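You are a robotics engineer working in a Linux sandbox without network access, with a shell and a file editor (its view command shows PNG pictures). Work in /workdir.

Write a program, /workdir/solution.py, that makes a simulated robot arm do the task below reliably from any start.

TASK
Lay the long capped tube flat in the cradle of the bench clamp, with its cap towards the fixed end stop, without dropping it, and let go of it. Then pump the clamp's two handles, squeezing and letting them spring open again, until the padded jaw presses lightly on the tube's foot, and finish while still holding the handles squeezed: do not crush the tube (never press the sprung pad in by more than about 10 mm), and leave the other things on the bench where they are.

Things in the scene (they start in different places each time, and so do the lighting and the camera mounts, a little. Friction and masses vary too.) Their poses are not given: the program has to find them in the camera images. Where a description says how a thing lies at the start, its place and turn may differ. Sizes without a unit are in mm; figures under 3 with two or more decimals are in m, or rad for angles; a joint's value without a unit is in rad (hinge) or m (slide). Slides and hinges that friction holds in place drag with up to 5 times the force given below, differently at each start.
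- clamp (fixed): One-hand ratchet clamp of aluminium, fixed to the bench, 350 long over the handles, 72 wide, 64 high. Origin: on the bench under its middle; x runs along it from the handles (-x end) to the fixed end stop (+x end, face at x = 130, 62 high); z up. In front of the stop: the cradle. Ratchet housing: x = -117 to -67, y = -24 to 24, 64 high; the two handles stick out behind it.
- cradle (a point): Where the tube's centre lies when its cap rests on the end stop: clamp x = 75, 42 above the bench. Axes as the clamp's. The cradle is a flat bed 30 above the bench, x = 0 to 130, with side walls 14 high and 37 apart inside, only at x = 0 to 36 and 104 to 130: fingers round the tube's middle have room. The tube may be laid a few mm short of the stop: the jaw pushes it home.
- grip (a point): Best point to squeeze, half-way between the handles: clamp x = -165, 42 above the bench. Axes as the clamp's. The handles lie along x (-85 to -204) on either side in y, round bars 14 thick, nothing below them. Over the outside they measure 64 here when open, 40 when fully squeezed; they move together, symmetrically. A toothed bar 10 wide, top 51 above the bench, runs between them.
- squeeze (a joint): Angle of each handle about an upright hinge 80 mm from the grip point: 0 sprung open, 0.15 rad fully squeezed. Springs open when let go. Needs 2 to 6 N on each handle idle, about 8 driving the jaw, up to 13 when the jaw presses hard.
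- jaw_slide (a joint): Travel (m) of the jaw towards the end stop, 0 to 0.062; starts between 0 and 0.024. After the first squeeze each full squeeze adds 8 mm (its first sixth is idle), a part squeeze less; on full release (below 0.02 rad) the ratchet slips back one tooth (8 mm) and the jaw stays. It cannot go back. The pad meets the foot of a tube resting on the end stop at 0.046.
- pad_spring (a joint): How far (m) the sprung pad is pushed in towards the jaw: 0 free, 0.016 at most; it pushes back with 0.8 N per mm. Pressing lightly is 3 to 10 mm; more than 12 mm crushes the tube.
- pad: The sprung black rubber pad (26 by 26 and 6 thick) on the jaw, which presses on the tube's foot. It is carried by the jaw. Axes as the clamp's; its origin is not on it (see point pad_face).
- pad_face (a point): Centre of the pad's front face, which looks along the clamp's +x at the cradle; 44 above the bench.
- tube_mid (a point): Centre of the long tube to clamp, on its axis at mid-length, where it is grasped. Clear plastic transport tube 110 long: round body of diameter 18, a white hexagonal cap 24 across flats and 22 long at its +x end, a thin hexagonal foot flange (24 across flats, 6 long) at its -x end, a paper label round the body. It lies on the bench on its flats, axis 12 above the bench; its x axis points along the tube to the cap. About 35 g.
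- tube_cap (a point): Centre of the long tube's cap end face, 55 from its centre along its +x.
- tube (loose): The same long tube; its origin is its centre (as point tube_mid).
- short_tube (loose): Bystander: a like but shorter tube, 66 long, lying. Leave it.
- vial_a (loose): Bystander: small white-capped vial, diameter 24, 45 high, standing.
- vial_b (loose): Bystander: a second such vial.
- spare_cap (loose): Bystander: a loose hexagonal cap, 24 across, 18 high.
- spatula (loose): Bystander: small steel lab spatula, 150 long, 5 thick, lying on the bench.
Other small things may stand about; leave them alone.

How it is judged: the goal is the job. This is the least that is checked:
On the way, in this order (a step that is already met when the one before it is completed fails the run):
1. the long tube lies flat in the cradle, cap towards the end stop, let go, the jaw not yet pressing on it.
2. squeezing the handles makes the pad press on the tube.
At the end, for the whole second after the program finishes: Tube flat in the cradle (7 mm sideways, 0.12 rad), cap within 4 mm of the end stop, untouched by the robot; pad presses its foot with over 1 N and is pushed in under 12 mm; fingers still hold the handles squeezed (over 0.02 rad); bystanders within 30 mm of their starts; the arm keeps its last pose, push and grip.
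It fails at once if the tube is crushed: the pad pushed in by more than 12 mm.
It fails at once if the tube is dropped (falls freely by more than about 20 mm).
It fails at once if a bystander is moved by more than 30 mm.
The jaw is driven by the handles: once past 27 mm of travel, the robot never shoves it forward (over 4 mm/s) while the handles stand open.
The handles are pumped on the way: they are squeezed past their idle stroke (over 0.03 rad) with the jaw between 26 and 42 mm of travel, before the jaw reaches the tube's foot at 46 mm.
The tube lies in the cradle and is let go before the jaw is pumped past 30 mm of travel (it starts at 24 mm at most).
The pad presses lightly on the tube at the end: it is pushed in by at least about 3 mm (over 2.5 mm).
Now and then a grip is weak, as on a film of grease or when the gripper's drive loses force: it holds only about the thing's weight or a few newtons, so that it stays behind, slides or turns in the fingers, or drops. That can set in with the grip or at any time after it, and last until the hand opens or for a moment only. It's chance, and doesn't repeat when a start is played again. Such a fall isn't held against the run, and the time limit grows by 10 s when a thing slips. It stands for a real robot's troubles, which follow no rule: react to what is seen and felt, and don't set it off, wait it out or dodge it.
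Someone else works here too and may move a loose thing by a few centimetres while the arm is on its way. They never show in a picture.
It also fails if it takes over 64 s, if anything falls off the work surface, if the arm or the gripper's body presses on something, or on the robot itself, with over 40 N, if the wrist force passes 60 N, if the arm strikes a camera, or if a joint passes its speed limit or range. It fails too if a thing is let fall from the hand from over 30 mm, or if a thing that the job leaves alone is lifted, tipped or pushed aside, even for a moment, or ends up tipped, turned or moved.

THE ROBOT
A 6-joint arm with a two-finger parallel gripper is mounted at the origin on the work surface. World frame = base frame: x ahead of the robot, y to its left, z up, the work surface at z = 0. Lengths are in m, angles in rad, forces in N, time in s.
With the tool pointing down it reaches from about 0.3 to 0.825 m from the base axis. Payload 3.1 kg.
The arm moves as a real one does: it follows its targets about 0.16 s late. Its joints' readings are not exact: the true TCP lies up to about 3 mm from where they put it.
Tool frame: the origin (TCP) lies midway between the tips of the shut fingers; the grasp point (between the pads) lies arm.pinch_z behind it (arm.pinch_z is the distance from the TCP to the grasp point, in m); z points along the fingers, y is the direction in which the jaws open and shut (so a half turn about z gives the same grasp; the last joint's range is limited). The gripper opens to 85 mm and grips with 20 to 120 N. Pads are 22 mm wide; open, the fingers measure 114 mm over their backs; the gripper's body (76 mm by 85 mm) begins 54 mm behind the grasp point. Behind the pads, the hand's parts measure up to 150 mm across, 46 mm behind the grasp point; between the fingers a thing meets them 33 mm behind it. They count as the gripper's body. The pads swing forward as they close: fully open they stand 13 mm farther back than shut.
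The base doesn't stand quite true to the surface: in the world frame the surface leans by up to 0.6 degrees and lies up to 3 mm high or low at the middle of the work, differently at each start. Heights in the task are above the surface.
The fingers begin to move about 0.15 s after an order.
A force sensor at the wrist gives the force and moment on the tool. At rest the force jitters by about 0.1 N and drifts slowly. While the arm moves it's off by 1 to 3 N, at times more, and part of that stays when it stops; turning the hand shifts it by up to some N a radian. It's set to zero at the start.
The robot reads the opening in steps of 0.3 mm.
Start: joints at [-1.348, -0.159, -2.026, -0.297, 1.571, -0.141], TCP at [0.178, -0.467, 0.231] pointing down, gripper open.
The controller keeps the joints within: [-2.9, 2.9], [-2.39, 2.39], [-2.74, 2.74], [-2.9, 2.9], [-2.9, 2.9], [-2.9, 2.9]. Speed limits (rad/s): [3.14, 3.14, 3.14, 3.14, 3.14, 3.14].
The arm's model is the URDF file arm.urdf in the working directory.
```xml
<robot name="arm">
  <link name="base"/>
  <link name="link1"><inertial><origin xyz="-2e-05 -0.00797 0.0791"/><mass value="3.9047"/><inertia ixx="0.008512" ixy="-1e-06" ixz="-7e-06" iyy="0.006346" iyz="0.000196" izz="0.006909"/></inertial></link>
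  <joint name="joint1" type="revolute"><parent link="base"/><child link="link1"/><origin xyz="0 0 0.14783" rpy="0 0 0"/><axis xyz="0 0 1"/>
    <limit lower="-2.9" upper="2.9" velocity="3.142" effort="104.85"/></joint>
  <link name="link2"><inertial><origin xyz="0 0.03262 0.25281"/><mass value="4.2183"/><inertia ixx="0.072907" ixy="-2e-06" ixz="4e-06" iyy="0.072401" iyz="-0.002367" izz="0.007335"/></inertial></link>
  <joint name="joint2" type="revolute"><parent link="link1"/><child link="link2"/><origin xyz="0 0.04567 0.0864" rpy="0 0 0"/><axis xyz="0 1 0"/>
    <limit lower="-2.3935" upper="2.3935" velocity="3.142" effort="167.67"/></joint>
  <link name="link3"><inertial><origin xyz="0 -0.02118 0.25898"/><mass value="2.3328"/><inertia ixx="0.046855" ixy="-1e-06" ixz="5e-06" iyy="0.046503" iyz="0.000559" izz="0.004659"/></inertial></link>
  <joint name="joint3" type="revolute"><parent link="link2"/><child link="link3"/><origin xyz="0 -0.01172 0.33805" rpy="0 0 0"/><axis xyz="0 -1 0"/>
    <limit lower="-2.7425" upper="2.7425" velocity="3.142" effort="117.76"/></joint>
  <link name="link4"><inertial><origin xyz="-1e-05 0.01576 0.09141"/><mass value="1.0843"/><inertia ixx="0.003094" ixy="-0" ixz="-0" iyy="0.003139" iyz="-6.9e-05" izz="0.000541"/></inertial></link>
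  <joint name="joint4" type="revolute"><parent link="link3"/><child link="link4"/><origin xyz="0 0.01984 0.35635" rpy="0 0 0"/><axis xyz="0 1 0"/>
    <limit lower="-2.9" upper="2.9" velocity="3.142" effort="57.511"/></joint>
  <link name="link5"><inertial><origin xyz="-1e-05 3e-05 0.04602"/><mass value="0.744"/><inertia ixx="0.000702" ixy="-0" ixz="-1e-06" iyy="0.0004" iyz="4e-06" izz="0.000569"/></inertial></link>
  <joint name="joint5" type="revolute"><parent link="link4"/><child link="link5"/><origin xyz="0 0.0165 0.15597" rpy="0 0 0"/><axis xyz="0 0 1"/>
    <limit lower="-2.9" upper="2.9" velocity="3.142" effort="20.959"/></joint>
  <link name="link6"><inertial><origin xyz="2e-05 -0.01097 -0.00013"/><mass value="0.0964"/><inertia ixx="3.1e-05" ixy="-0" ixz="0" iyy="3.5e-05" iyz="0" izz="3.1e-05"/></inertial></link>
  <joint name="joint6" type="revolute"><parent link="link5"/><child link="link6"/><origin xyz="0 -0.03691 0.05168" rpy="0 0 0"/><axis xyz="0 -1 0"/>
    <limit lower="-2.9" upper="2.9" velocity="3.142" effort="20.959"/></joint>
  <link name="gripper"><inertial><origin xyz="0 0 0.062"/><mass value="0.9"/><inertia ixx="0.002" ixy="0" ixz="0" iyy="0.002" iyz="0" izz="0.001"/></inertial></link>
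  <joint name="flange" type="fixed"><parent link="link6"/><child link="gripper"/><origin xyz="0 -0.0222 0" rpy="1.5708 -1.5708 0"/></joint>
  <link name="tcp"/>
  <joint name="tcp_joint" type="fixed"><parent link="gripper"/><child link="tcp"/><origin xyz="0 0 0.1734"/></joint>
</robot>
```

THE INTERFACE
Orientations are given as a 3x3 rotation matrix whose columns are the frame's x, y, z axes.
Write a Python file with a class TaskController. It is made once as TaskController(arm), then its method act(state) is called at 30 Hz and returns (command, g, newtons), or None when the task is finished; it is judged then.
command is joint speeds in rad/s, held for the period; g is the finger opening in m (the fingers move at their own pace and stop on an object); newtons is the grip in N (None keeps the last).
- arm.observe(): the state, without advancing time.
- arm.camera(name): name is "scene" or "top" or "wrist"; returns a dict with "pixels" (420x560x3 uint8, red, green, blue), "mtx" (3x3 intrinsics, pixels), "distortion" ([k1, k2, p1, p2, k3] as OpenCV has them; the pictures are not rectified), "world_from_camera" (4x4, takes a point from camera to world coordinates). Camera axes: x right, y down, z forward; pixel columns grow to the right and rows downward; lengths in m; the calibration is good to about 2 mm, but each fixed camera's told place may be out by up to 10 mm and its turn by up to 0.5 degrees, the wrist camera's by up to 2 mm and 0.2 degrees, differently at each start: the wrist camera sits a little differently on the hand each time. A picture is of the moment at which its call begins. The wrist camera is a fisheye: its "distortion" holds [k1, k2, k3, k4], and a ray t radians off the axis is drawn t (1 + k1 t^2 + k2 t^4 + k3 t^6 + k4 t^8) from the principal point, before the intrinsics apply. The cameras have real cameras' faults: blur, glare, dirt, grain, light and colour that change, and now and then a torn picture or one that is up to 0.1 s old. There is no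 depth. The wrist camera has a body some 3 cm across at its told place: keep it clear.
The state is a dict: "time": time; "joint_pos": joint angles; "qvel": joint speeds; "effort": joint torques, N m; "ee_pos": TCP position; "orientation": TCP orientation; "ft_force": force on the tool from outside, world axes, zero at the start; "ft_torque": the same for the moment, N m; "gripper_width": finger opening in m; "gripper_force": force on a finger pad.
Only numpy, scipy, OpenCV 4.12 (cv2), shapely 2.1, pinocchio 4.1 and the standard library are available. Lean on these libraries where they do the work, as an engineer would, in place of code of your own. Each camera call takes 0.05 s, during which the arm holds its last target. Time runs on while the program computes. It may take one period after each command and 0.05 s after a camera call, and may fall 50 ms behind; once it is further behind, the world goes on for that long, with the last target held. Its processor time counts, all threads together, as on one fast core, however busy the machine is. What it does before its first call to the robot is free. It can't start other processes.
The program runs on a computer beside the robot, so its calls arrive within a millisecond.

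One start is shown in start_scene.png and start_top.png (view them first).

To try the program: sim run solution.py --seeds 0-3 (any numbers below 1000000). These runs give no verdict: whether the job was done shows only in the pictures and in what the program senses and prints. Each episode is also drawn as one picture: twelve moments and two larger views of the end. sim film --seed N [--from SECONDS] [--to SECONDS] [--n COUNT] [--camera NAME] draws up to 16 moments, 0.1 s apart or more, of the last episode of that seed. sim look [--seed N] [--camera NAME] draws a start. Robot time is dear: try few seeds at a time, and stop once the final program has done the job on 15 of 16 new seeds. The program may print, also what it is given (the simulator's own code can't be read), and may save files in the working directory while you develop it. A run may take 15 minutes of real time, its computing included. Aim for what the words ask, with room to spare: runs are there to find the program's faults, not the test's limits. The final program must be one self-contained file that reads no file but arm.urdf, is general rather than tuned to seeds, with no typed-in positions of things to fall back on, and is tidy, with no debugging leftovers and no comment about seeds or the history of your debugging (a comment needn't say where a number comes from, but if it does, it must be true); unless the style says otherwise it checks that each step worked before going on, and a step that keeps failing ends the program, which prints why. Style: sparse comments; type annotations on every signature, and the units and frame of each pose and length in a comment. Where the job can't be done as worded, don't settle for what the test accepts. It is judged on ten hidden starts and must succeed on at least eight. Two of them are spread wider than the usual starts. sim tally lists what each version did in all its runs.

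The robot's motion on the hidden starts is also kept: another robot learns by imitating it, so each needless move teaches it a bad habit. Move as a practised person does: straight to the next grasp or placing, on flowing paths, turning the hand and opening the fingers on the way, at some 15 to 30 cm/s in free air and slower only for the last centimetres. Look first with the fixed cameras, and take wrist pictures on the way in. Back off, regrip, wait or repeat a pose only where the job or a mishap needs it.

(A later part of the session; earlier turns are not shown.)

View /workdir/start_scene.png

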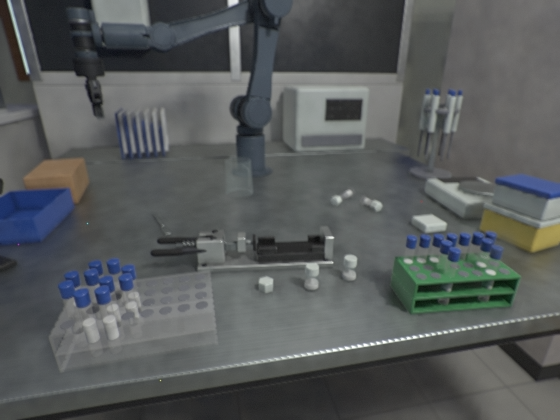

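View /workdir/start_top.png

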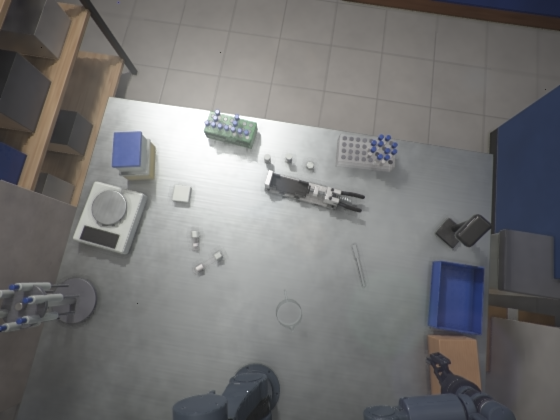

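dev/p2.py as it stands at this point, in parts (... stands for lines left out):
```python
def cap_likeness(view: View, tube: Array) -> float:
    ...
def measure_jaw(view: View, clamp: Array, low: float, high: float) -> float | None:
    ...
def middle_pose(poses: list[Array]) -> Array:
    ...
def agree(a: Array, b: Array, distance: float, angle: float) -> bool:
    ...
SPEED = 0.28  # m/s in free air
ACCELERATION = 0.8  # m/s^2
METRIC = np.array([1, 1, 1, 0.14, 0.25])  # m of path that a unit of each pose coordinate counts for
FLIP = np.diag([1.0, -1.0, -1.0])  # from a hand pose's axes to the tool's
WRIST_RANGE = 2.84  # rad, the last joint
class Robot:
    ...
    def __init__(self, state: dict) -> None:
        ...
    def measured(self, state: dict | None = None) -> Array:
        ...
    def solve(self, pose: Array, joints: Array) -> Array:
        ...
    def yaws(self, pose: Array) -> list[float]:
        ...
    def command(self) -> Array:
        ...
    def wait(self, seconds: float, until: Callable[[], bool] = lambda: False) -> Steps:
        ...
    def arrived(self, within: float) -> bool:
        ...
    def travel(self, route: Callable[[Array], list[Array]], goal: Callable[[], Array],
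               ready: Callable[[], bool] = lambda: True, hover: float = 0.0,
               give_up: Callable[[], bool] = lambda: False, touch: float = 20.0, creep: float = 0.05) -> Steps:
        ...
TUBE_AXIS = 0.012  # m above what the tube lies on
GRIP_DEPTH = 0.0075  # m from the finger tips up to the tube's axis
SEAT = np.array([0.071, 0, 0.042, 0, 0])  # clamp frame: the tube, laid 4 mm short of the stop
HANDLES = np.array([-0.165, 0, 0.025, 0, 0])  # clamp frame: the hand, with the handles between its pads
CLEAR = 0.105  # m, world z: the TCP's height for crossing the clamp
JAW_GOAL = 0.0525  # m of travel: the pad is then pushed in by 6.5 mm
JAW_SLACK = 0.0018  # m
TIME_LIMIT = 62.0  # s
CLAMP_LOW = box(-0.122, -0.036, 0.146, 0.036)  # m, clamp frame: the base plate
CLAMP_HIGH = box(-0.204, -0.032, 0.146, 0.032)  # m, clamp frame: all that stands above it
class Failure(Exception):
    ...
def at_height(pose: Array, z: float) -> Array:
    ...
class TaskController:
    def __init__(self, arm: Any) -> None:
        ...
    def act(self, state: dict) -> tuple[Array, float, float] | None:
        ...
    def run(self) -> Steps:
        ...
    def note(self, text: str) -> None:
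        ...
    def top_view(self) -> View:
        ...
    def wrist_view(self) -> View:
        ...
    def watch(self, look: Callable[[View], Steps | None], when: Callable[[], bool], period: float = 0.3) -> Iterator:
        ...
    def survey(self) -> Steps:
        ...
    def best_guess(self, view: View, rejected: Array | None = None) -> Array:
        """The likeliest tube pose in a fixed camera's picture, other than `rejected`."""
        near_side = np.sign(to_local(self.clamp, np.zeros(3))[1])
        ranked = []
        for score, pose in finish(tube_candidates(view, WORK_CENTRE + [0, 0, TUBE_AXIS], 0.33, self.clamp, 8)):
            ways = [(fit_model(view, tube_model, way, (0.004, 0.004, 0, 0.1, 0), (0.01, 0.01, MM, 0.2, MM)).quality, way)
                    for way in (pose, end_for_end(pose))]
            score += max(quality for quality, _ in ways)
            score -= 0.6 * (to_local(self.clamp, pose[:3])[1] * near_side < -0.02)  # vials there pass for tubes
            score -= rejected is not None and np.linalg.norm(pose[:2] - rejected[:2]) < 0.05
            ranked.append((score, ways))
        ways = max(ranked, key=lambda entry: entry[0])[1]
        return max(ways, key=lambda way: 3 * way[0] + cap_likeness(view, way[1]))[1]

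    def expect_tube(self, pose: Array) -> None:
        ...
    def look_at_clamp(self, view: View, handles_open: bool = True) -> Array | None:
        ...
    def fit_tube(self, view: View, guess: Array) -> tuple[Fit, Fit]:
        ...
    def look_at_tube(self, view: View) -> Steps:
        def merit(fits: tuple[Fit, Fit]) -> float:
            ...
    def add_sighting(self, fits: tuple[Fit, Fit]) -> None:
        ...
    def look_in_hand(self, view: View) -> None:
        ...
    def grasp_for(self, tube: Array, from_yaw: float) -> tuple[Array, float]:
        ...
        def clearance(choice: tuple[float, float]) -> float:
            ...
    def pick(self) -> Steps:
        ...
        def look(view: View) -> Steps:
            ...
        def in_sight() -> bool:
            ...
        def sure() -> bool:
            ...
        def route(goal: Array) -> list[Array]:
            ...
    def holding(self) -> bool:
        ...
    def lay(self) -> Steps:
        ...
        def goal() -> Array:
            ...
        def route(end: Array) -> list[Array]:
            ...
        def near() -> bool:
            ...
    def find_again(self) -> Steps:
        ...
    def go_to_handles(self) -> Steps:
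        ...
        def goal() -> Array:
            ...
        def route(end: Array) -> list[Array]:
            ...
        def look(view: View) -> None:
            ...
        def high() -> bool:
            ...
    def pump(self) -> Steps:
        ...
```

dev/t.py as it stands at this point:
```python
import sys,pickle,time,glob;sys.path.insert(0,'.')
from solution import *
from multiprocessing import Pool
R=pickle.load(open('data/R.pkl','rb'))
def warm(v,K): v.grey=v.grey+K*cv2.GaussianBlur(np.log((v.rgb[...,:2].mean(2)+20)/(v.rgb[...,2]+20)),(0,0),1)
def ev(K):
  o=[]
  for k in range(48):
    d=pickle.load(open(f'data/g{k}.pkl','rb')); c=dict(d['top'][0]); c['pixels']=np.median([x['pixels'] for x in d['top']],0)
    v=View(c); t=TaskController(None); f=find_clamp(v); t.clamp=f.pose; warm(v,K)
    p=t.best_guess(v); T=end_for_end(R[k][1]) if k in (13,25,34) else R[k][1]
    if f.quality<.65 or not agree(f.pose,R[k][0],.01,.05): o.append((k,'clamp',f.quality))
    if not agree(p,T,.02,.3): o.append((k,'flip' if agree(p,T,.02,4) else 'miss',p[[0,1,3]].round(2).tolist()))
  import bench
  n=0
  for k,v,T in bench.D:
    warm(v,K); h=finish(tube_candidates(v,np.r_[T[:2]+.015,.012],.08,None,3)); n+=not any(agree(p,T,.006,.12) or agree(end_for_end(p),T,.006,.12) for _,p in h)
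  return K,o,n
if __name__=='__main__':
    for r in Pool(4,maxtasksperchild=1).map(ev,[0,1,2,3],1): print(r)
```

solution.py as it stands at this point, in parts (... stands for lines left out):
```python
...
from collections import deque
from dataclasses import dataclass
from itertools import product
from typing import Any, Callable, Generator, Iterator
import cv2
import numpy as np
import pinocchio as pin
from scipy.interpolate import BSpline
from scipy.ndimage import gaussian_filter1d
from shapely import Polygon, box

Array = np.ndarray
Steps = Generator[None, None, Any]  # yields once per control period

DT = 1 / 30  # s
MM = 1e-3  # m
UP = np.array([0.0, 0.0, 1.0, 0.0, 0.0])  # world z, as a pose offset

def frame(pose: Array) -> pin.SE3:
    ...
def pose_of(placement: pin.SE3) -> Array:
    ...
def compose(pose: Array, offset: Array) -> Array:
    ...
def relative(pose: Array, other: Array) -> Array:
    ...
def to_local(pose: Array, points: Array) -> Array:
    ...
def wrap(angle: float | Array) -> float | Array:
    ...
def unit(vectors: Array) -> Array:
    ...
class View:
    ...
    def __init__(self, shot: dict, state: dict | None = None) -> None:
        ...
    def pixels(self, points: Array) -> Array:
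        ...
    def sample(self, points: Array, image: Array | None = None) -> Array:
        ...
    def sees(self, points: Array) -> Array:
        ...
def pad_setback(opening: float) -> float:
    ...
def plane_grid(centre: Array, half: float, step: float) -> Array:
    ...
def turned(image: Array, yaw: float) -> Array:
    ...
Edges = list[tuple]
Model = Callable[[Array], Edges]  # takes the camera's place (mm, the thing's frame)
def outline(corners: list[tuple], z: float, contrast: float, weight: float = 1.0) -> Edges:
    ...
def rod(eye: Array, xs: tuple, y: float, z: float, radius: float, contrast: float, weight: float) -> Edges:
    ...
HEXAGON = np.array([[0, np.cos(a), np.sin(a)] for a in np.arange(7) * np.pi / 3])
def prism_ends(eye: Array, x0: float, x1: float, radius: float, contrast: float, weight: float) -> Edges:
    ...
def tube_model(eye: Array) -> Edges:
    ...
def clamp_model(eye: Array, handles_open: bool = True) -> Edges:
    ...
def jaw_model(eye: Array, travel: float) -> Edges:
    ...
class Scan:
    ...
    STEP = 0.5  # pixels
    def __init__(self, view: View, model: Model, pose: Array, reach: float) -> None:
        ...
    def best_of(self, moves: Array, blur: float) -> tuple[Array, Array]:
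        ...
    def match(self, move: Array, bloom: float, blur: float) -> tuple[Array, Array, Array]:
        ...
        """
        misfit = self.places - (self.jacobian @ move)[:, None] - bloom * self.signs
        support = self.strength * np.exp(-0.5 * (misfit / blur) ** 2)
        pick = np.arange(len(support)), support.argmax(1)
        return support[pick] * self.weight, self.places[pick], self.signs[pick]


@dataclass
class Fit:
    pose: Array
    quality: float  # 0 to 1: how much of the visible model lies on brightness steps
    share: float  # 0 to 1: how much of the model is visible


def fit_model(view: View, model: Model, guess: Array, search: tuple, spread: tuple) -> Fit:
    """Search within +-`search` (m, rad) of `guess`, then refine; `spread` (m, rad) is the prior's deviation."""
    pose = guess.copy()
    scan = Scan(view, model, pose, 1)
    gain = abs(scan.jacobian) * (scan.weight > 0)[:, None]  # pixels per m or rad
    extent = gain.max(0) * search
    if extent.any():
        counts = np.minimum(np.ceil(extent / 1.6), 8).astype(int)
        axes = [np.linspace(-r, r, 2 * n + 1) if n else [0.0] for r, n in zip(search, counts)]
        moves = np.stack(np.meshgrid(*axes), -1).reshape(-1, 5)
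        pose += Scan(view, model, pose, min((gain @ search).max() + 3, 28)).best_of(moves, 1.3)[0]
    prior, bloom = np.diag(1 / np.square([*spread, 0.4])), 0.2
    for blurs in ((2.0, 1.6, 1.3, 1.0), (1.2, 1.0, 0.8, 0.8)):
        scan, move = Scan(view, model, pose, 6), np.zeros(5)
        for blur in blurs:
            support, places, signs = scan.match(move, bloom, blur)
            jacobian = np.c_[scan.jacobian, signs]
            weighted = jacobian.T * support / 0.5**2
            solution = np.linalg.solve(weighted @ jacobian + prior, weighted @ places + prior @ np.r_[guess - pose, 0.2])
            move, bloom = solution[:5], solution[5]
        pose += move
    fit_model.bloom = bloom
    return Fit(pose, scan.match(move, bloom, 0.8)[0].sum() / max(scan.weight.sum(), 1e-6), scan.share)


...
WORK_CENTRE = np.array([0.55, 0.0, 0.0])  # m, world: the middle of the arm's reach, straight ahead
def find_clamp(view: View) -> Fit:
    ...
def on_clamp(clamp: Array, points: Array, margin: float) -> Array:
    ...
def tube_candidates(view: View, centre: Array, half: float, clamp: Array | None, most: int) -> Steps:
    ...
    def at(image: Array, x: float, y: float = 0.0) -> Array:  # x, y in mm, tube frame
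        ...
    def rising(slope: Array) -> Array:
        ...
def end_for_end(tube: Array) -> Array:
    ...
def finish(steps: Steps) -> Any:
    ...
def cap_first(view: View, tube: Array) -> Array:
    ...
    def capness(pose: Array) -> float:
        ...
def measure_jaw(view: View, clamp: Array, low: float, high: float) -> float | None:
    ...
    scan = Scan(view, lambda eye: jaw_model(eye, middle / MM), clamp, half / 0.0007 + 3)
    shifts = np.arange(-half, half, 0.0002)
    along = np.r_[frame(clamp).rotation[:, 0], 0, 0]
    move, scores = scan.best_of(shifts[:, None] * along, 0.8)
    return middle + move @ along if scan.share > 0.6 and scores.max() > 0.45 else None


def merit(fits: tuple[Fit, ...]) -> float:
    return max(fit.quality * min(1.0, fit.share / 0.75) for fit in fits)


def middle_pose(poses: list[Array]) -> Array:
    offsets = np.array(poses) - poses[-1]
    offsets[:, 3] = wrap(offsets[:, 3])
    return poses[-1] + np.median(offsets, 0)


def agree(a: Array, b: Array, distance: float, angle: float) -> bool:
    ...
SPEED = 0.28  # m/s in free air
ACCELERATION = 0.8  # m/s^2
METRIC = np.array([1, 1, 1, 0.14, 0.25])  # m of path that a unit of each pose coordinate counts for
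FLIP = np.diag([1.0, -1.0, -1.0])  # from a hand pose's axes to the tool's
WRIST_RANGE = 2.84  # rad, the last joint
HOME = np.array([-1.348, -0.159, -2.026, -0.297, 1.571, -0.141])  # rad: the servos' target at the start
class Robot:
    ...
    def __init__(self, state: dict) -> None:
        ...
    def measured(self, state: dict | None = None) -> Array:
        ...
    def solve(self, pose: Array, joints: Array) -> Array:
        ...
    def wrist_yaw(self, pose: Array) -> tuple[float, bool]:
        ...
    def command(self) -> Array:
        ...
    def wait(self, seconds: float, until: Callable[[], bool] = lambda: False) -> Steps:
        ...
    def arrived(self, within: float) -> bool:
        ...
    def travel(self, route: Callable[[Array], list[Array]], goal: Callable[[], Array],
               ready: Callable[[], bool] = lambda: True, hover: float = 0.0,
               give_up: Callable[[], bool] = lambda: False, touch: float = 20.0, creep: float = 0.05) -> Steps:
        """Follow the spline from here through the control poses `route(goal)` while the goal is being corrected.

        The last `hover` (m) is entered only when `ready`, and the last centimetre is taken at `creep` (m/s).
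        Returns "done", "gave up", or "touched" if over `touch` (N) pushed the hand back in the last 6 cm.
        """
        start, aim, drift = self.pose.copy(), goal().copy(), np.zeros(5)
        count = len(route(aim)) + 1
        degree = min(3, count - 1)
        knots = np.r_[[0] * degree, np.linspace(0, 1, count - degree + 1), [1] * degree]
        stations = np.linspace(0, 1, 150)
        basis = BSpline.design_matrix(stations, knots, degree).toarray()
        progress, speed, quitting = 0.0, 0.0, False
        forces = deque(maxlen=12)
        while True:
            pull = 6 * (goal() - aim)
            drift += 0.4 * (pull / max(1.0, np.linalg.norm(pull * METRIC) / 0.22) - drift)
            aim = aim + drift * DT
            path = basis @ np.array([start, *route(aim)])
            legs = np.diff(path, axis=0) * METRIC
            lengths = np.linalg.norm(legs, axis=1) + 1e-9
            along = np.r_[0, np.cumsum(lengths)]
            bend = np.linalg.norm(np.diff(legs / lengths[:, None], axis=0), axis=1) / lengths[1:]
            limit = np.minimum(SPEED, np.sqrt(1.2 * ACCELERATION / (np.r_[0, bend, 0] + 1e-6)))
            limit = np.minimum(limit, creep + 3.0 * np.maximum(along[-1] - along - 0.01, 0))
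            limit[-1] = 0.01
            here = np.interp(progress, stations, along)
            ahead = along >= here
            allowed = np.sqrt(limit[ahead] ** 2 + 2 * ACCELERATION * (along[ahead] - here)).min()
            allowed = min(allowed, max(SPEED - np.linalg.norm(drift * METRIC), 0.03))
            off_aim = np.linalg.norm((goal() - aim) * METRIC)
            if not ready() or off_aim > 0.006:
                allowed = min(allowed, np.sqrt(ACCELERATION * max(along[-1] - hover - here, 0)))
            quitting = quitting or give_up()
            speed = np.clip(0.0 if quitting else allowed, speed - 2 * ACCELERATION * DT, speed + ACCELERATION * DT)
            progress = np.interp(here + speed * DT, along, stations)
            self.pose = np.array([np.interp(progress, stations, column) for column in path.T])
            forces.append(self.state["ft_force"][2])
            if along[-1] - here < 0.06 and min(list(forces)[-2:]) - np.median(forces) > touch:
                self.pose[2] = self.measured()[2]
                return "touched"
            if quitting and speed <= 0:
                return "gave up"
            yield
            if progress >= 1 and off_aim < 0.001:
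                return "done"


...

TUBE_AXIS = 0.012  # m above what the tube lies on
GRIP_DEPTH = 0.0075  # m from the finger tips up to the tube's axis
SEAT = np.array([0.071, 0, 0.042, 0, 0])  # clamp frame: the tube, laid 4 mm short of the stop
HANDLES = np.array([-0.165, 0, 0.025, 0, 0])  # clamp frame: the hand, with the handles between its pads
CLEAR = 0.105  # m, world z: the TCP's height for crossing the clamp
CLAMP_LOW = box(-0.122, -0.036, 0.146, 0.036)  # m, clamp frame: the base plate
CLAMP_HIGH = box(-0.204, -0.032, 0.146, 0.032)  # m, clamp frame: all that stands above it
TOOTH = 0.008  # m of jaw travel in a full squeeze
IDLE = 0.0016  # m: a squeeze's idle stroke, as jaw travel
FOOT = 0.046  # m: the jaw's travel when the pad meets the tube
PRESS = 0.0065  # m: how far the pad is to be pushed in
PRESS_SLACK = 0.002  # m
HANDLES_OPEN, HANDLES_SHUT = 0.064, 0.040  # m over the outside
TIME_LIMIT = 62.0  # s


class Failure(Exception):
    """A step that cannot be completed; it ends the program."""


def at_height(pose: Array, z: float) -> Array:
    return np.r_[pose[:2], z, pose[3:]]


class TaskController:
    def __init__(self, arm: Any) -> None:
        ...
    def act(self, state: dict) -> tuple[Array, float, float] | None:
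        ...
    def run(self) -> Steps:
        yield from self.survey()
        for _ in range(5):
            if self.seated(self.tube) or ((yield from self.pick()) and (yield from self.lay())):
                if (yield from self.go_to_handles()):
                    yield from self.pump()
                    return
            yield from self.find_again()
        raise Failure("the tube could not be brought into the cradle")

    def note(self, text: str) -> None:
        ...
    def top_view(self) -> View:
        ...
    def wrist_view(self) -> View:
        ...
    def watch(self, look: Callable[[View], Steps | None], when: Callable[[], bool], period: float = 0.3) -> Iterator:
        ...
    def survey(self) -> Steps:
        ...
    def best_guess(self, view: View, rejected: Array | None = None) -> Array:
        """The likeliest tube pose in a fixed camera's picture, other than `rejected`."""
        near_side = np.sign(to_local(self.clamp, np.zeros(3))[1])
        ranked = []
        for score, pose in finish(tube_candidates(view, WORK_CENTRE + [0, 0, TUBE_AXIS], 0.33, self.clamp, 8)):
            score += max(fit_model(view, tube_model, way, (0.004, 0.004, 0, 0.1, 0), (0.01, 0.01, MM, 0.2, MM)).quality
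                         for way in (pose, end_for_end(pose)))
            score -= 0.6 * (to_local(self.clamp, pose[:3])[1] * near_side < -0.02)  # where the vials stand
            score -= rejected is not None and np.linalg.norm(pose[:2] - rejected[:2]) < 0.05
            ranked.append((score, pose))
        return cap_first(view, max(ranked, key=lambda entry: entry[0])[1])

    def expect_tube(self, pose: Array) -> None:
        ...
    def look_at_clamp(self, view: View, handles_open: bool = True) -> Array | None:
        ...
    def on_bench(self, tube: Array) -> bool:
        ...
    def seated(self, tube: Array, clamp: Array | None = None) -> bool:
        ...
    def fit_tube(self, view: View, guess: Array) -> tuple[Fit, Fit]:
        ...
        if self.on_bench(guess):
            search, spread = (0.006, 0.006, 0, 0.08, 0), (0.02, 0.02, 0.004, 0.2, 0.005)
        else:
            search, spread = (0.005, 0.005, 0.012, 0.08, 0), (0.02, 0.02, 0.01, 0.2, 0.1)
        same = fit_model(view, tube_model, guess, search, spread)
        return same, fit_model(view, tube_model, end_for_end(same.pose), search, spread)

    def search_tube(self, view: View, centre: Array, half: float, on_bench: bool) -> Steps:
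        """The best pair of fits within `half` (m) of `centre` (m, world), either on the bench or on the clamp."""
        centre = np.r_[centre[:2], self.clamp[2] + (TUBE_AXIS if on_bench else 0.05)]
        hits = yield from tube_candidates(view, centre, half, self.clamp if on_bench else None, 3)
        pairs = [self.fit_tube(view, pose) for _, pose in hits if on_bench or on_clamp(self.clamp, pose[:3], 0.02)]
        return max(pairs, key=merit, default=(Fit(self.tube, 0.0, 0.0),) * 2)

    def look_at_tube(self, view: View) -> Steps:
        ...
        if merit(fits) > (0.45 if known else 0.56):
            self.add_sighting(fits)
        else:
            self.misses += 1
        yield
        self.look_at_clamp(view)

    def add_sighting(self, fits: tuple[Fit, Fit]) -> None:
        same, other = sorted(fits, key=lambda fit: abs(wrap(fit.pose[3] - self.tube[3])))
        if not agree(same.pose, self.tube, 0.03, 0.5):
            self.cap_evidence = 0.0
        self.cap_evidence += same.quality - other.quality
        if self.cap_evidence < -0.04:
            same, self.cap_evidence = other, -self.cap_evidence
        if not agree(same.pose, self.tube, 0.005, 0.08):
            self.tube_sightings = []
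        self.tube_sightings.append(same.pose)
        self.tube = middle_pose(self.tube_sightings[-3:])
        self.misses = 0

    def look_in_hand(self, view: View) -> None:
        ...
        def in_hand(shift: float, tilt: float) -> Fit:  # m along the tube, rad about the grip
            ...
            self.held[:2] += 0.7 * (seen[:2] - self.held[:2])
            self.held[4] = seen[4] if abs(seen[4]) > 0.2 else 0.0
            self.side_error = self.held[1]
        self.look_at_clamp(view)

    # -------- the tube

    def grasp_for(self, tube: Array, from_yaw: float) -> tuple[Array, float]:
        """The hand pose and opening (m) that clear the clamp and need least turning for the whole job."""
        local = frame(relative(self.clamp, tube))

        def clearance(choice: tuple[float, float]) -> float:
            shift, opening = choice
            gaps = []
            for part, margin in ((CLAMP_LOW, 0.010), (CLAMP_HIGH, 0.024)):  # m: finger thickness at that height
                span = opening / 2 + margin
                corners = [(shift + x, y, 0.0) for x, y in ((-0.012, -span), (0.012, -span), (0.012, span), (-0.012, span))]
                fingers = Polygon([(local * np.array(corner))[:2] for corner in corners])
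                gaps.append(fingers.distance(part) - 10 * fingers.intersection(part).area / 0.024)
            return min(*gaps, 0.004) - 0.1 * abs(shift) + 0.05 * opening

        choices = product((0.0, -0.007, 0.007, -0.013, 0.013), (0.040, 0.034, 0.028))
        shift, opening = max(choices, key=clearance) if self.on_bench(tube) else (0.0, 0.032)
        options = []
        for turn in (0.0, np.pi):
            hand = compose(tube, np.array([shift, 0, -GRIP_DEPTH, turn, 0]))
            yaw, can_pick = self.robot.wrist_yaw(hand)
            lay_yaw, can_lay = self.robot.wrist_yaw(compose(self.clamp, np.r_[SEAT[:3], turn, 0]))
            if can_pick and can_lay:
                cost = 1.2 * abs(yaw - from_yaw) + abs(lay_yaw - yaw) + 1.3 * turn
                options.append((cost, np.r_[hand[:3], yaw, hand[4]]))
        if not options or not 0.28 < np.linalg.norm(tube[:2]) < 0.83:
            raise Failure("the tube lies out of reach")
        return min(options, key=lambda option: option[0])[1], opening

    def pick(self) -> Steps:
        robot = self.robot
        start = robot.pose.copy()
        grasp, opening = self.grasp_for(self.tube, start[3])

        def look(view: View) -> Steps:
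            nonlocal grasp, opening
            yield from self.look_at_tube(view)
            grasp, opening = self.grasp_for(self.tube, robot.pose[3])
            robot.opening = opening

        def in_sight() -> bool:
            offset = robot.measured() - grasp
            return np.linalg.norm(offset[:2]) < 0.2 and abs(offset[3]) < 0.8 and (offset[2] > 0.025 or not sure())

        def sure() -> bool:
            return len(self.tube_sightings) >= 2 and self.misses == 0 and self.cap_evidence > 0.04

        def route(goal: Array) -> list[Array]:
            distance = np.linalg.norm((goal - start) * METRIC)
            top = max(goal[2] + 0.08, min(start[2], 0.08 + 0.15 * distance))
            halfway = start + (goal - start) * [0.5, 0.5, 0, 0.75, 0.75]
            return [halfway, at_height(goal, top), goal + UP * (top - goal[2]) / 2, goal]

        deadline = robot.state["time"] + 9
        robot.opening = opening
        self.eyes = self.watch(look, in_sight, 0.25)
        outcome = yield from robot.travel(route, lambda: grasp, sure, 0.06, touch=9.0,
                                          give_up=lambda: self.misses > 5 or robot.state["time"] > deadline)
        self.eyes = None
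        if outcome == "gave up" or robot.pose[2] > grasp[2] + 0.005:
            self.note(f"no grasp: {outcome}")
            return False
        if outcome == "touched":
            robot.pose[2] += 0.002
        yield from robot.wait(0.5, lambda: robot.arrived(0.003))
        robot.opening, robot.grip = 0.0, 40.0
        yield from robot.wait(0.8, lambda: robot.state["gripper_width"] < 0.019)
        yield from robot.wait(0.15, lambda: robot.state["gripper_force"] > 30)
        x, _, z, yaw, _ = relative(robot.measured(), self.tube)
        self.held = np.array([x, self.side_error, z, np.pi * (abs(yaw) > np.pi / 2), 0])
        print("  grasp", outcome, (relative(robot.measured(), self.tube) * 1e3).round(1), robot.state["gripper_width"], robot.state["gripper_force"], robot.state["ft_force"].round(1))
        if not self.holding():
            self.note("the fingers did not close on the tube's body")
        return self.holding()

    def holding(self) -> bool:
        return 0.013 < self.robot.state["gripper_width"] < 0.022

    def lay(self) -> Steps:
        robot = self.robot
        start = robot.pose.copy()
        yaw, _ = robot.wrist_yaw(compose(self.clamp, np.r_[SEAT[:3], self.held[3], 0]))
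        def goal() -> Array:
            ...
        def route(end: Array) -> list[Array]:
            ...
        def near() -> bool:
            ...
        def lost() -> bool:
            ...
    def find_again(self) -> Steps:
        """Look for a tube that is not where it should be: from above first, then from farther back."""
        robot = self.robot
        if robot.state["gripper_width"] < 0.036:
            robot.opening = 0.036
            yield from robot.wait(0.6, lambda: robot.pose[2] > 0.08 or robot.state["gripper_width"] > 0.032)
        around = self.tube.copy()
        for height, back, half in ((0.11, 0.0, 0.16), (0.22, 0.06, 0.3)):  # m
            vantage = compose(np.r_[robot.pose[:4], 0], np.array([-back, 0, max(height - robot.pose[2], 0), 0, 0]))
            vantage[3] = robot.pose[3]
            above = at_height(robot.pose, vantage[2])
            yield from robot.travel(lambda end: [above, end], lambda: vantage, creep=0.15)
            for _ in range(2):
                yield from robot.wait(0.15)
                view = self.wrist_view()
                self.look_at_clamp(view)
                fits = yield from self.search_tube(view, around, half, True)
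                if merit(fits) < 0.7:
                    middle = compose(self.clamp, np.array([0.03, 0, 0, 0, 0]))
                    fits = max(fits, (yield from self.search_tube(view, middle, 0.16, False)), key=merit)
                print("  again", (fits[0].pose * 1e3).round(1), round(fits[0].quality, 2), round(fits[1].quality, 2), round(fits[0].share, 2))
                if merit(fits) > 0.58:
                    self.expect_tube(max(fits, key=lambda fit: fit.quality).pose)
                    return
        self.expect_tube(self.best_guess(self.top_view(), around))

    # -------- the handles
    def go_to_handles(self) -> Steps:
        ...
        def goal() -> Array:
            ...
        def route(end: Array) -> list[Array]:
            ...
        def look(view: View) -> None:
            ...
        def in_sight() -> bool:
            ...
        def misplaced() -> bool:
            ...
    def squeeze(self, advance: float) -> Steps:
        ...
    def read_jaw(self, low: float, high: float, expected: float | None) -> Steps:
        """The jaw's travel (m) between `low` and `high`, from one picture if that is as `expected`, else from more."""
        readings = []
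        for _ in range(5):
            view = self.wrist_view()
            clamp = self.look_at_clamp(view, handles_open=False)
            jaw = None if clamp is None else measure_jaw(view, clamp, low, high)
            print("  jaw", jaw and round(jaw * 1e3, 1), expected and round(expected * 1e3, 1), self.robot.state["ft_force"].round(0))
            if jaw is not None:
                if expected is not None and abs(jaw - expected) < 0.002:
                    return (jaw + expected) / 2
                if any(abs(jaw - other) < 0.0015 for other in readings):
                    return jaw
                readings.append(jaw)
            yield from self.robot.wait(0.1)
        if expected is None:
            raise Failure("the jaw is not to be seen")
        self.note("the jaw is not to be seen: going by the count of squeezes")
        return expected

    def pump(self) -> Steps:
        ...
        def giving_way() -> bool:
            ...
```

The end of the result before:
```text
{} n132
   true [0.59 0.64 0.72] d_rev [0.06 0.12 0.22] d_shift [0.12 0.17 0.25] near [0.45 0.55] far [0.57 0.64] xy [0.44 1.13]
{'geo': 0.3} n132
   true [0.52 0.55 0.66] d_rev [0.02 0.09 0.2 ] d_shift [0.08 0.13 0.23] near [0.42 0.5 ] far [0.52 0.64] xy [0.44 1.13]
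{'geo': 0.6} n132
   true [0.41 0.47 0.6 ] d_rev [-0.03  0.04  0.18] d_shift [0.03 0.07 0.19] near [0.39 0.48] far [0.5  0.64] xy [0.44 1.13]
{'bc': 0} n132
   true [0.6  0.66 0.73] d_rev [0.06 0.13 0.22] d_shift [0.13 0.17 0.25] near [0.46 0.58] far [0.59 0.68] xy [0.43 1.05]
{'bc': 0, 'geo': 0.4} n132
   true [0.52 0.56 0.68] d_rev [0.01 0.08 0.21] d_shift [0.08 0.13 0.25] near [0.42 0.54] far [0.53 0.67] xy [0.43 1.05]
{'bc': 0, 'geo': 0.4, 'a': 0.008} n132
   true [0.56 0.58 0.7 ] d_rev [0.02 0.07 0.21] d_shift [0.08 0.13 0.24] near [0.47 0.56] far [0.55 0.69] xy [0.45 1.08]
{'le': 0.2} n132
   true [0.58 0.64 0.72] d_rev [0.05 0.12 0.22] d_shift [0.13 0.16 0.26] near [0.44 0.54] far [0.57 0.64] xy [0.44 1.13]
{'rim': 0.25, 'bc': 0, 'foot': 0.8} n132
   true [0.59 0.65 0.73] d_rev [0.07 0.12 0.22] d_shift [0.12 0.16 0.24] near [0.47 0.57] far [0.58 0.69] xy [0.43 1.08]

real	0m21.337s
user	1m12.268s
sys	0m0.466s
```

```bash
cd /workdir; python3 - <<'E'
exec(open('dev/ed.py').read())
between("P = dict(","Array = np","")
rep("np.log(profile) @ [1, -P['rg'], -1 + P['rg']] if P['g'] == 0 else np.log(profile[..., :2].mean(2) / profile[..., 2])","np.log(profile) @ [1, -0.2, -0.8]")
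rep(" and P['rim']:",":"); rep("weight * -facing * P['rim']","-0.5 * weight * facing")
for a,b in dict(a=.014,cs=.3,ce=.4,ls=0,le=0,bc=.2,body=.9,foot=.5).items(): rep("P['%s']"%a,str(b))
rep("        self.xs = (start[:, 0] + end[:, 0]) / 2\n","")
between("    su = scan.match","\n\n# ---","    return Fit(pose, scan.match(move, bloom, 0.8)[0].sum() / max(scan.weight.sum(), 1e-6), scan.share)\n")
rep("    fit_model.bloom = bloom\n",""); rep(", round(fit_model.bloom, 1))",")")
between("def merit(","def middle_pose","")
between("    def search_tube(","    def add_sighting",'''    def behind_clamp(self, tube: Array) -> bool:
        """Whether the pose is on the side away from the robot, where pairs of vials can pass for the tube."""
        return to_local(self.clamp, tube[:3])[1] * np.sign(to_local(self.clamp, np.zeros(3))[1]) < -0.02

    def credit(self, fits: tuple[Fit, Fit]) -> float:
        """By how much the better fit beats the quality needed to believe in a tube at that place."""
        if self.tube_sightings and any(agree(fit.pose, self.tube, 0.004, 0.08) for fit in fits):
            needed = 0.48
        elif self.behind_clamp(fits[0].pose) or not self.on_bench(fits[0].pose):
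            needed = 0.68
        else:
            needed = 0.56 if np.linalg.norm(fits[0].pose[:2] - self.tube[:2]) < 0.06 else 0.6
        return max(fit.quality * min(1.0, fit.share / 0.75) for fit in fits) - needed

    def search_tube(self, view: View, centre: Array, half: float, on_bench: bool) -> Steps:
        """Pairs of fits within `half` (m) of `centre` (m, world), either on the bench or on the clamp."""
        centre = np.r_[centre[:2], self.clamp[2] + (TUBE_AXIS if on_bench else 0.05)]
        hits = yield from tube_candidates(view, centre, half, self.clamp if on_bench else None, 3)
        return [self.fit_tube(view, pose) for _, pose in hits if on_bench or on_clamp(self.clamp, pose[:3], 0.02)]

    def look_at_tube(self, view: View) -> Steps:
        fits = self.fit_tube(view, self.tube)
        quality = max(fit.quality for fit in fits)
        if quality < 0.66:
            half = 0.08 if self.misses < 2 else 0.2  # m
            for found in (yield from self.search_tube(view, self.tube, half, self.on_bench(self.tube))):
                if self.credit(found) > 0 and max(fit.quality for fit in found) > quality + 0.05:
                    fits, quality = found, max(fit.quality for fit in found)
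        print("  look", round(self.robot.state["time"], 2), (fits[0].pose * 1e3).round(1), round(fits[0].quality, 2), round(fits[1].quality, 2), round(fits[0].share, 2))
        if self.credit(fits) > 0:
            self.add_sighting(fits)
        else:
            self.misses += 1
        yield
        self.look_at_clamp(view)

''')
rep("""        near_side = np.sign(to_local(self.clamp, np.zeros(3))[1])
""","")
rep("0.6 * (to_local(self.clamp, pose[:3])[1] * near_side < -0.02)  # vials there pass for tubes","0.6 * self.behind_clamp(pose)")
rep("CLAMP_HIGH = box(-0.204, -0.032, 0.146, 0.032)  # m, clamp frame: all that stands above it","CLAMP_HIGH = box(-0.14, -0.027, 0.146, 0.027) | box(-0.204, -0.032, -0.14, 0.032)  # m, clamp frame: the rest")
rep("TOOTH = 0.008","FINGER = 0.0145  # m thick\nTOOTH = 0.008")
between("    def grasp_for(","        options = []",'''    def finger_room(self, tube: Array) -> tuple[float, float, float]:
        """Where along the tube to grasp it, with what opening, and how far that keeps from the clamp (all m)."""
        if not self.on_bench(tube):
            return 0.0, 0.032, 0.0
        local = frame(relative(self.clamp, tube))
        choices = []
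        for shift, opening in product((0.0, -0.007, 0.007, -0.013, 0.013), (0.040, 0.034, 0.028)):
            gaps = [0.004]
            for part, thickness in ((CLAMP_LOW, FINGER), (CLAMP_HIGH, FINGER + 0.009)):
                span = opening / 2 + thickness
                corners = box(shift - 0.012, -span, shift + 0.012, span).exterior.coords
                fingers = Polygon([(local * np.array([x, y, 0.0]))[:2] for x, y in corners])
                gaps.append(fingers.distance(part) - fingers.intersection(part).area / 0.024)
            choices.append((shift, opening, min(gaps)))
        return max(choices, key=lambda choice: choice[2] - 0.1 * abs(choice[0]) + 0.05 * choice[1])

    def plan_grasp(self, from_yaw: float, reluctance: float) -> Grasp:
        """The grasp that needs least turning for the whole job.

        Turning away from `from_yaw` (rad) before the grasp counts `reluctance` times as much as turning later.
        """
        tube = self.tube
        shift, opening, room = self.finger_room(tube)
        offset, rake = np.array([shift, 0, -GRIP_DEPTH, 0, 0]), None
        if room < -0.001:
            away = -np.sign(relative(tube, compose(self.clamp, relative(self.clamp, tube) * [0.9, 0, 1, 0, 0]))[1])
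            opening = 0.05
            offset = np.array([shift, away * (opening / 2 - 0.007), 0.001 - pad_setback(opening), 0, 0])
            rake = 0.025 * away * np.r_[frame(tube).rotation[:, 1], 0, 0]
''')
rep("compose(tube, np.array([shift, 0, -GRIP_DEPTH, turn, 0]))","compose(tube, offset + [0, 0, 0, turn, 0])")
rep("        return min(options, key=lambda option: option[0])[1], opening\n","        return Grasp(min(options, key=lambda option: option[0])[1], opening, room < 0.003, rake)\n")
rep("def at_height(",'''@dataclass
class Grasp:
    pose: Array  # the hand's
    opening: float  # m
    tight: bool  # whether the fingers pass close to the clamp
    rake: Array | None  # m, world: if there is no room to grasp, the move by which one finger draws the tube clear


def at_height(''')
between("    def pick(","        robot.opening, robot.grip = 0.0",'''    def pick(self) -> Steps:
        """Go for the tube, following it with the wrist camera; returns whether it is now held."""
        robot = self.robot
        start = robot.pose.copy()
        grasp = self.plan_grasp(start[3], 1.2)
        deadline = robot.state["time"] + 9

        def look(view: View) -> Steps:
            nonlocal grasp
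            yield from self.look_at_tube(view)
            grasp = self.plan_grasp(grasp.pose[3], 3.0)
            robot.opening = grasp.opening

        def sure() -> bool:
            return len(self.tube_sightings) >= 2 and self.misses == 0 and self.cap_evidence > 0.04

        def in_sight() -> bool:
            hand = robot.measured()
            x, y, z, _, _ = relative(hand, grasp.pose)  # m, hand frame
            before_fingers = x > 0.03 + 0.25 * z or np.hypot(x, y) < 0.04
            return (before_fingers and np.hypot(x, y) < 0.2 and abs(hand[3] - grasp.pose[3]) < 0.6
                    and (z < -0.025 or not sure()))

        def route(goal: Array) -> list[Array]:
            distance = np.linalg.norm((goal - start) * METRIC)
            top = max(goal[2] + 0.09, min(start[2], 0.08 + 0.15 * distance))
            halfway = start + (goal - start) * [0.5, 0.5, 0, 0.75, 0.75]
            return [halfway, at_height(goal, top), goal + UP * (top - goal[2]) / 2, goal]

        robot.opening = grasp.opening
        self.eyes = self.watch(look, in_sight, 0.25)
        outcome = yield from robot.travel(route, lambda: grasp.pose, sure, 0.07, touch=7.0, tight=lambda: grasp.tight,
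                                          give_up=lambda: self.misses > 4 or robot.state["time"] > deadline)
        self.eyes = None
        if outcome == "gave up":
            self.note("the tube is not to be seen where it was expected")
            return False
        if grasp.rake is not None:
            self.note("the tube lies against the clamp: drawing it clear")
            raked = robot.pose + grasp.rake
            yield from robot.travel(lambda end: [end], lambda: raked)
            return False
        if robot.pose[2] > grasp.pose[2] + 0.006:
            self.note("the fingers met something above the tube")
            return False
        if outcome == "touched":
            robot.pose[2] += 0.002
''')
rep("""               within: float = 0.004) -> Steps:""","""               within: float = 0.004, tight: Callable[[], bool] = lambda: False) -> Steps:""")
rep("""            here = np.interp(progress""","""            if tight():
                limit = np.minimum(limit, np.where(along[-1] - along < 0.06, 0.04, SPEED))
            here = np.interp(progress""")
rep("""the last millimetres are taken at `creep` (m/s).
""","""the last millimetres are taken at `creep` (m/s);
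        where it is `tight`, so are the last centimetres.
""")
rep("0.06, 0.04, SPEED","0.06, creep, SPEED")
between("        around = self.tube.copy()","        self.expect_tube(self.best_guess(self.top_view(), around))",'''        around = self.tube.copy()
        self.expect_tube(around)
        for height, back, half in ((0.11, 0.0, 0.16), (0.22, 0.1, 0.3)):  # m
            vantage = compose(np.r_[robot.pose[:4], 0], np.array([-back, 0, max(height - robot.pose[2], 0), 0, 0]))
            vantage[3] = robot.pose[3]
            above = at_height(robot.pose, vantage[2])
            yield from robot.travel(lambda end: [above, end], lambda: vantage, creep=0.15, within=0.02)
            for _ in range(2):
                yield from robot.wait(0.15)
                view = self.wrist_view()
                self.look_at_clamp(view)
                found = [self.fit_tube(view, around), *(yield from self.search_tube(view, around, half, True))]
                if max(map(self.credit, found)) < 0.06:
                    found += yield from self.search_tube(view, compose(self.clamp, SEAT / 2), 0.14, False)
                fits = max(found, key=self.credit)
                print("  again", (fits[0].pose * 1e3).round(1), round(fits[0].quality, 2), round(fits[1].quality, 2), round(fits[0].share, 2))
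                if self.credit(fits) > 0:
                    self.expect_tube(max(fits, key=lambda fit: fit.quality).pose)
                    self.add_sighting(fits)
                    return
''')
rep("for _ in range(5):\n            if self.seated","for _ in range(7):\n            if self.seated")
save()
E
cat > dev/f.sh <<'E'
cd /workdir; (cat solution.py dev/rec.py; sed "s/COND/$1/" dev/fault.py) > dev/try_f.py; sim run dev/try_f.py --seeds $2 | grep -v -e "  jaw [0-9]" -e "  held" -e drawn
E
sed -i 's/^for k in range(48):/for k in range(48):/' dev/t2.py
cat > dev/t.py <<'E'
import sys,pickle;sys.path.insert(0,'.')
from solution import *
from multiprocessing import Pool
R=pickle.load(open('data/R.pkl','rb'))
def ev(k):
    d=pickle.load(open(f'data/g{k}.pkl','rb')); c=dict(d['top'][0]); c['pixels']=np.median([x['pixels'] for x in d['top']],0)
    v=View(c); t=TaskController(None); f=find_clamp(v); t.clamp=f.pose
    p=t.best_guess(v); T=end_for_end(R[k][1]) if k in (13,25,34) else R[k][1]
    if k==24: T=np.array([.44,.05,0,-2,0])
    if k==28: T=np.array([.54,.16,0,-.63,0])
    if f.quality<.65 or not agree(f.pose,R[k][0],.01,.05): return (k,'clamp',f.quality)
    if not agree(p,T,.02,.3): return (k,'flip' if agree(p,T,.02,4) else 'miss')
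if __name__=='__main__': print([r for r in Pool(4).map(ev,range(48)) if r])
E
OMP_NUM_THREADS=1 python3 dev/t.py
sh dev/f.sh "z>.09" 33; sh dev/f.sh "z>.06 and abs(y)<.075" 31-32
```

```text
[(13, 'flip')]
seed 33: ran (21.7 s, 0.42 s of it while the program computed)
  peaks (forces smoothed over 0.04 s; joint_speed as a share of its limit): {'wrist_N': 28.82, 'joint_speed': 0.26}; upsets: ['tube was moved 18 mm at 3.4 s']
  printed:
      look 3.0 [ 521.7  152.9    9.3 1310.     0.3] 0.68 0.49 1.0
      look 3.28 [ 521.6  151.9   10.  1303.3    0.3] 0.68 0.52 1.0
      look 3.65 [ 539.6  154.5   10.  1299.3   -0.1] 0.69 0.54 1.0
      look 3.85 [ 539.4  154.2   10.1 1298.6    0. ] 0.7 0.54 1.0
      look 4.13 [ 539.1  154.     9.9 1297.2   -0.3] 0.66 0.5 1.0
      look 4.42 [ 539.6  153.5   10.5 1303.     0.1] 0.74 0.49 1.0
      grasp done [ 0.2 -0.1  7.8  0.1 -0.1] 0.016550000000000002 39.50897991657257 [-0.9 -0.8  0.4]
    INJECT 5.8 0.05885507355741759 0.11751200154197017 0.09118496443873776
      lay gave up [ 57.2  53.4 129.5 -76.    1.2]
      6.2 s: the tube slipped from the fingers
      again [ 610.3  143.5    9.3 1452.8   -0.1] 0.63 0.59 0.84
      look 6.73 [ 610.7  143.3    8.6 1465.2   -0.2] 0.64 0.57 1.0
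      look 7.02 [ 611.   143.4    8.2 1471.5   -0.4] 0.65 0.52 1.0
      look 7.22 [ 611.2  143.2    8.5 1469.7   -0.3] 0.7 0.52 1.0
      look 7.5 [ 611.3  143.1    9.3 1465.    -0.4] 0.73 0.57 0.98
      look 7.78 [ 611.5  143.1    8.1 1468.4   -0.2] 0.73 0.57 0.87
      look 8.07 [ 611.5  143.2    9.4 1470.6   -0.5] 0.71 0.55 0.82
      8.8 s: the tube lies against the clamp: drawing it clear
      again [ 584.5  148.1    9.5 1419.8   -0.3] 0.72 0.57 1.0
      look 10.23 [ 584.3  148.1    9.2 1422.7   -0.5] 0.73 0.54 1.0
      look 10.52 [ 585.3  148.1    7.4 1411.8   -0.8] 0.67 0.51 1.0
      look 10.88 [ 584.1  147.8    9.1 1413.3   -0.9] 0.65 0.44 1.0
      grasp done [ 0.1  0.3  7.5 -3.3 -0.1] 0.016550000000000002 39.44754660129547 [-1.  -0.7  0.4]
      lay done [70.9  0.2 43.3  0.3  0.7]
      seat [ 71.5   0.2  42.6  12.9 -11.2] 0.82 0.57 1.0
     20.4 s: done: the pad is pushed in by about 7.6 mm
    rec 34 clamp [ 660.   84.   -3. 1476.    0.]
1 run
seed 31: ran (33.15 s, 1.22 s of it while the program computed)
  peaks (forces smoothed over 0.04 s; joint_speed as a share of its limit): {'wrist_N': 36.14, 'joint_speed': 0.63}; upsets: ['tube was moved 18 mm at 2.4 s']
  printed:
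      look 2.19 [ 470.6  -16.     9.4 3044.2   -0. ] 0.81 0.54 1.0
      look 2.48 [ 468.4   -7.8    9.6 3027.4   -0.1] 0.79 0.5 1.0
      look 2.76 [ 468.5   -8.5    9.4 3026.2   -0.1] 0.81 0.52 1.0
      look 3.04 [ 468.7   -9.    10.  3016.6    0.2] 0.68 0.52 1.0
      look 3.41 [ 468.6   -9.2   10.8 3017.8    0.1] 0.62 0.39 1.0
      look 3.71 [ 469.9   -9.8   14.3 3009.7   -0.4] 0.54 0.42 1.0
      grasp done [   -0.1    -0.1     7.7 -3140.3    -0.5] 0.016550000000000002 39.30534482002258 [-1.9  0.2  0.3]
      lay gave up [  85.   124.5   87.9 1369.9    0.1]
      5.0 s: the tube slipped from the fingers
      again [ 466.   -10.4   10.1 3039.7    0.2] 0.65 0.47 0.85
      look 5.64 [ 466.   -10.3    9.8 3036.     0.5] 0.65 0.43 0.85
      look 5.94 [ 466.   -10.2    9.5 3042.3    0.5] 0.62 0.47 1.0
      look 6.14 [ 466.2  -10.3   10.  3039.2    0.6] 0.68 0.41 1.0
      look 6.51 [ 467.6  -10.7   13.4 3037.     0.6] 0.64 0.43 0.93
      grasp done [   -0.      0.5     7.7 -3139.9    -0.4] 0.016550000000000002 39.306546449661255 [-1.7  0.1  0.4]
    INJECT 8.1417 0.07349579858565242 0.07341647581246324 0.11937224502320448
      lay gave up [ 61.6  21.5 123.7 212.5  -1.3]
      8.6 s: the tube slipped from the fingers
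      again [ 647.2  -75.9   10.5 1564.9    0.1] 0.54 0.48 1.0
      again [ 585.   -76.1   52.2 1658.9   19.6] 0.42 0.61 0.98
      again [  757.1    97.6    11.8 -1582.4     0.2] 0.56 0.52 1.0
      again [ 616.  -164.    55.1 1592.6    1.7] 0.55 0.51 1.0
      look 13.22 [ 422.    86.6   10.8 2855.1    0.3] 0.23 0.31 0.85
      look 13.5 [ 426.9   77.9   12.6 2982.     0. ] 0.33 0.32 0.85
      look 13.95 [ 423.3   78.4   12.  3014.6    0.2] 0.33 0.31 0.88
      look 14.27 [ 418.8   77.     7.4 2979.4    0.2] 0.33 0.3 0.85
      look 14.58 [ 424.1   83.    12.9 3011.3    0.1] 0.35 0.3 0.95
     14.6 s: the tube is not to be seen where it was expected
      again [  581.3   -51.2    50.4 -1175.1    -9.8] 0.42 0.51 1.0
      again [  580.6   -45.2    47.  -1193.1    29.5] 0.52 0.46 1.0
      again [ 429.8   89.2    9.8 2915.5    0.1] 0.33 0.4 1.0
      again [  563.     29.     51.5 -1565.6    -1. ] 0.48 0.53 1.0
      look 18.98 [357.5 124.8  10.9 702.9   0.1] 0.3 0.32 1.0
      look 19.27 [368.6 109.4   9.7 700.3  -0.3] 0.26 0.26 1.0
      look 19.72 [361.3 113.8  13.4 774.7   0.2] 0.27 0.28 1.0
      look 20.03 [368.9 118.9  14.3 635.6   0.5] 0.29 0.29 1.0
      look 20.35 [361.9 119.    9.5 674.2  -0.2] 0.34 0.27 1.0
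     20.4 s: the tube is not to be seen where it was expected
      again [ 329.5  104.4   14.2 2867.2   -0. ] 0.32 0.37 0.72
      again [362.8 109.8   9.9 687.1   0.1] 0.33 0.32 1.0
      again [ 542.9  -11.3   14.1 2386.4    0.9] 0.45 0.52 1.0
      again [ 481.8  351.6   11.8 1103.2    0.6] 0.49 0.6 1.0
      look 25.93 [  478.5   362.4    17.3 -1910.      0.6] 0.44 0.53 1.0
      look 26.22 [  479.9   363.2    12.2 -1938.7     0.1] 0.45 0.54 1.0
      look 26.67 [  483.7   361.8    16.2 -1902.4     0.2] 0.42 0.51 1.0
      look 26.82 [ 475.1  351.3   14.7 1197.1   -0.4] 0.46 0.46 1.0
      look 27.1 [ 476.9  351.1   11.1 1117.9    0.1] 0.4 0.44 1.0
      look 27.57 [  492.4   405.7    13.3 -1864.1     0.6] 0.62 0.35 0.76
      look 27.98 [  487.2   406.9    12.4 -1746.1     0.6] 0.39 0.36 0.81
      look 28.27 [  494.3   404.8     9.7 -1903.7     0.4] 0.49 0.46 1.0
      look 28.55 [  493.2   405.1     9.7 -1879.1     0.5] 0.53 0.36 1.0
      look 28.83 [  494.3   404.8     8.5 -1902.3     0.2] 0.55 0.5 1.0
     28.9 s: the fingers met something above the tube
      again [  492.3   405.8     7.9 -1855.1    -0.1] 0.54 0.37 1.0
      again [  492.4   405.4    13.1 -1865.5     0.6] 0.53 0.44 1.0
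      again [  635.5   544.9    10.4 -1123.7    -0.1] 0.66 0.39 0.69
     31.9 s: stopped: the tube lies out of reach
    rec 36 clamp [ 590.  -87.    2. 1510.   -0.]
seed 32: ran (21.33 s, 0.22 s of it while the program computed)
  peaks (forces smoothed over 0.04 s; joint_speed as a share of its limit): {'wrist_N': 29.29, 'joint_speed': 0.63}
  printed:
      look 3.35 [  534.1   177.3    15.  -1873.6     0. ] 0.71 0.49 1.0
      look 3.55 [  534.2   177.6    15.  -1866.5     0.1] 0.69 0.58 1.0
      look 3.83 [  534.1   177.4    14.9 -1866.2     0.1] 0.72 0.44 1.0
      grasp done [-0.1 -0.2  7.6  0.3 -0. ] 0.016219 39.81955289840698 [-0.9 -0.   0.3]
    INJECT 5.9167 0.157921994597442 0.07462703715610375 0.1199275051924406
      lay gave up [  128.3    53.4   129.1 -1568.      2.1]
      6.3 s: the tube slipped from the fingers
      again [ 586.7  -30.9   18.7 1512.2    1.2] 0.47 0.51 1.0
      again [ 585.1  -27.2   11.8 1521.3    0. ] 0.49 0.48 1.0
      again [ 537.5   35.6   11.6 -490.4    0. ] 0.77 0.5 1.0
      look 8.6 [ 537.5   35.5   10.8 -492.3   -0.1] 0.75 0.5 1.0
      look 8.88 [ 537.7   35.5    9.9 -491.9   -0.2] 0.72 0.48 1.0
      look 9.17 [ 538.1   35.6   11.  -490.3   -0. ] 0.71 0.52 1.0
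      look 9.53 [ 538.4   35.9   10.8 -477.5    0.2] 0.66 0.52 1.0
      look 9.82 [ 537.9   35.9   10.2 -480.2    0.6] 0.54 0.48 1.0
      look 10.1 [ 538.    35.7   11.6 -458.5    0.2] 0.55 0.46 0.96
      grasp done [-0.1 -0.1  7.6  0.1  0.9] 0.016219 39.589372873306274 [-0.7 -0.5  0.4]
      lay done [70.5  0.2 43.4 -0.2  0.4]
      seat [66.   0.2 32.   2.9 89. ] 0.75 0.51 1.0
      seat [ 70.5  -0.2  35.4   9.3 125.5] 0.74 0.5 1.0
      seat [ 71.4  -0.4  38.2   1.1 -22.6] 0.74 0.47 1.0
     20.0 s: done: the pad is pushed in by about 7.6 mm
    rec 35 clamp [ 628.  -40.    1. 1501.   -1.]
2 run
```

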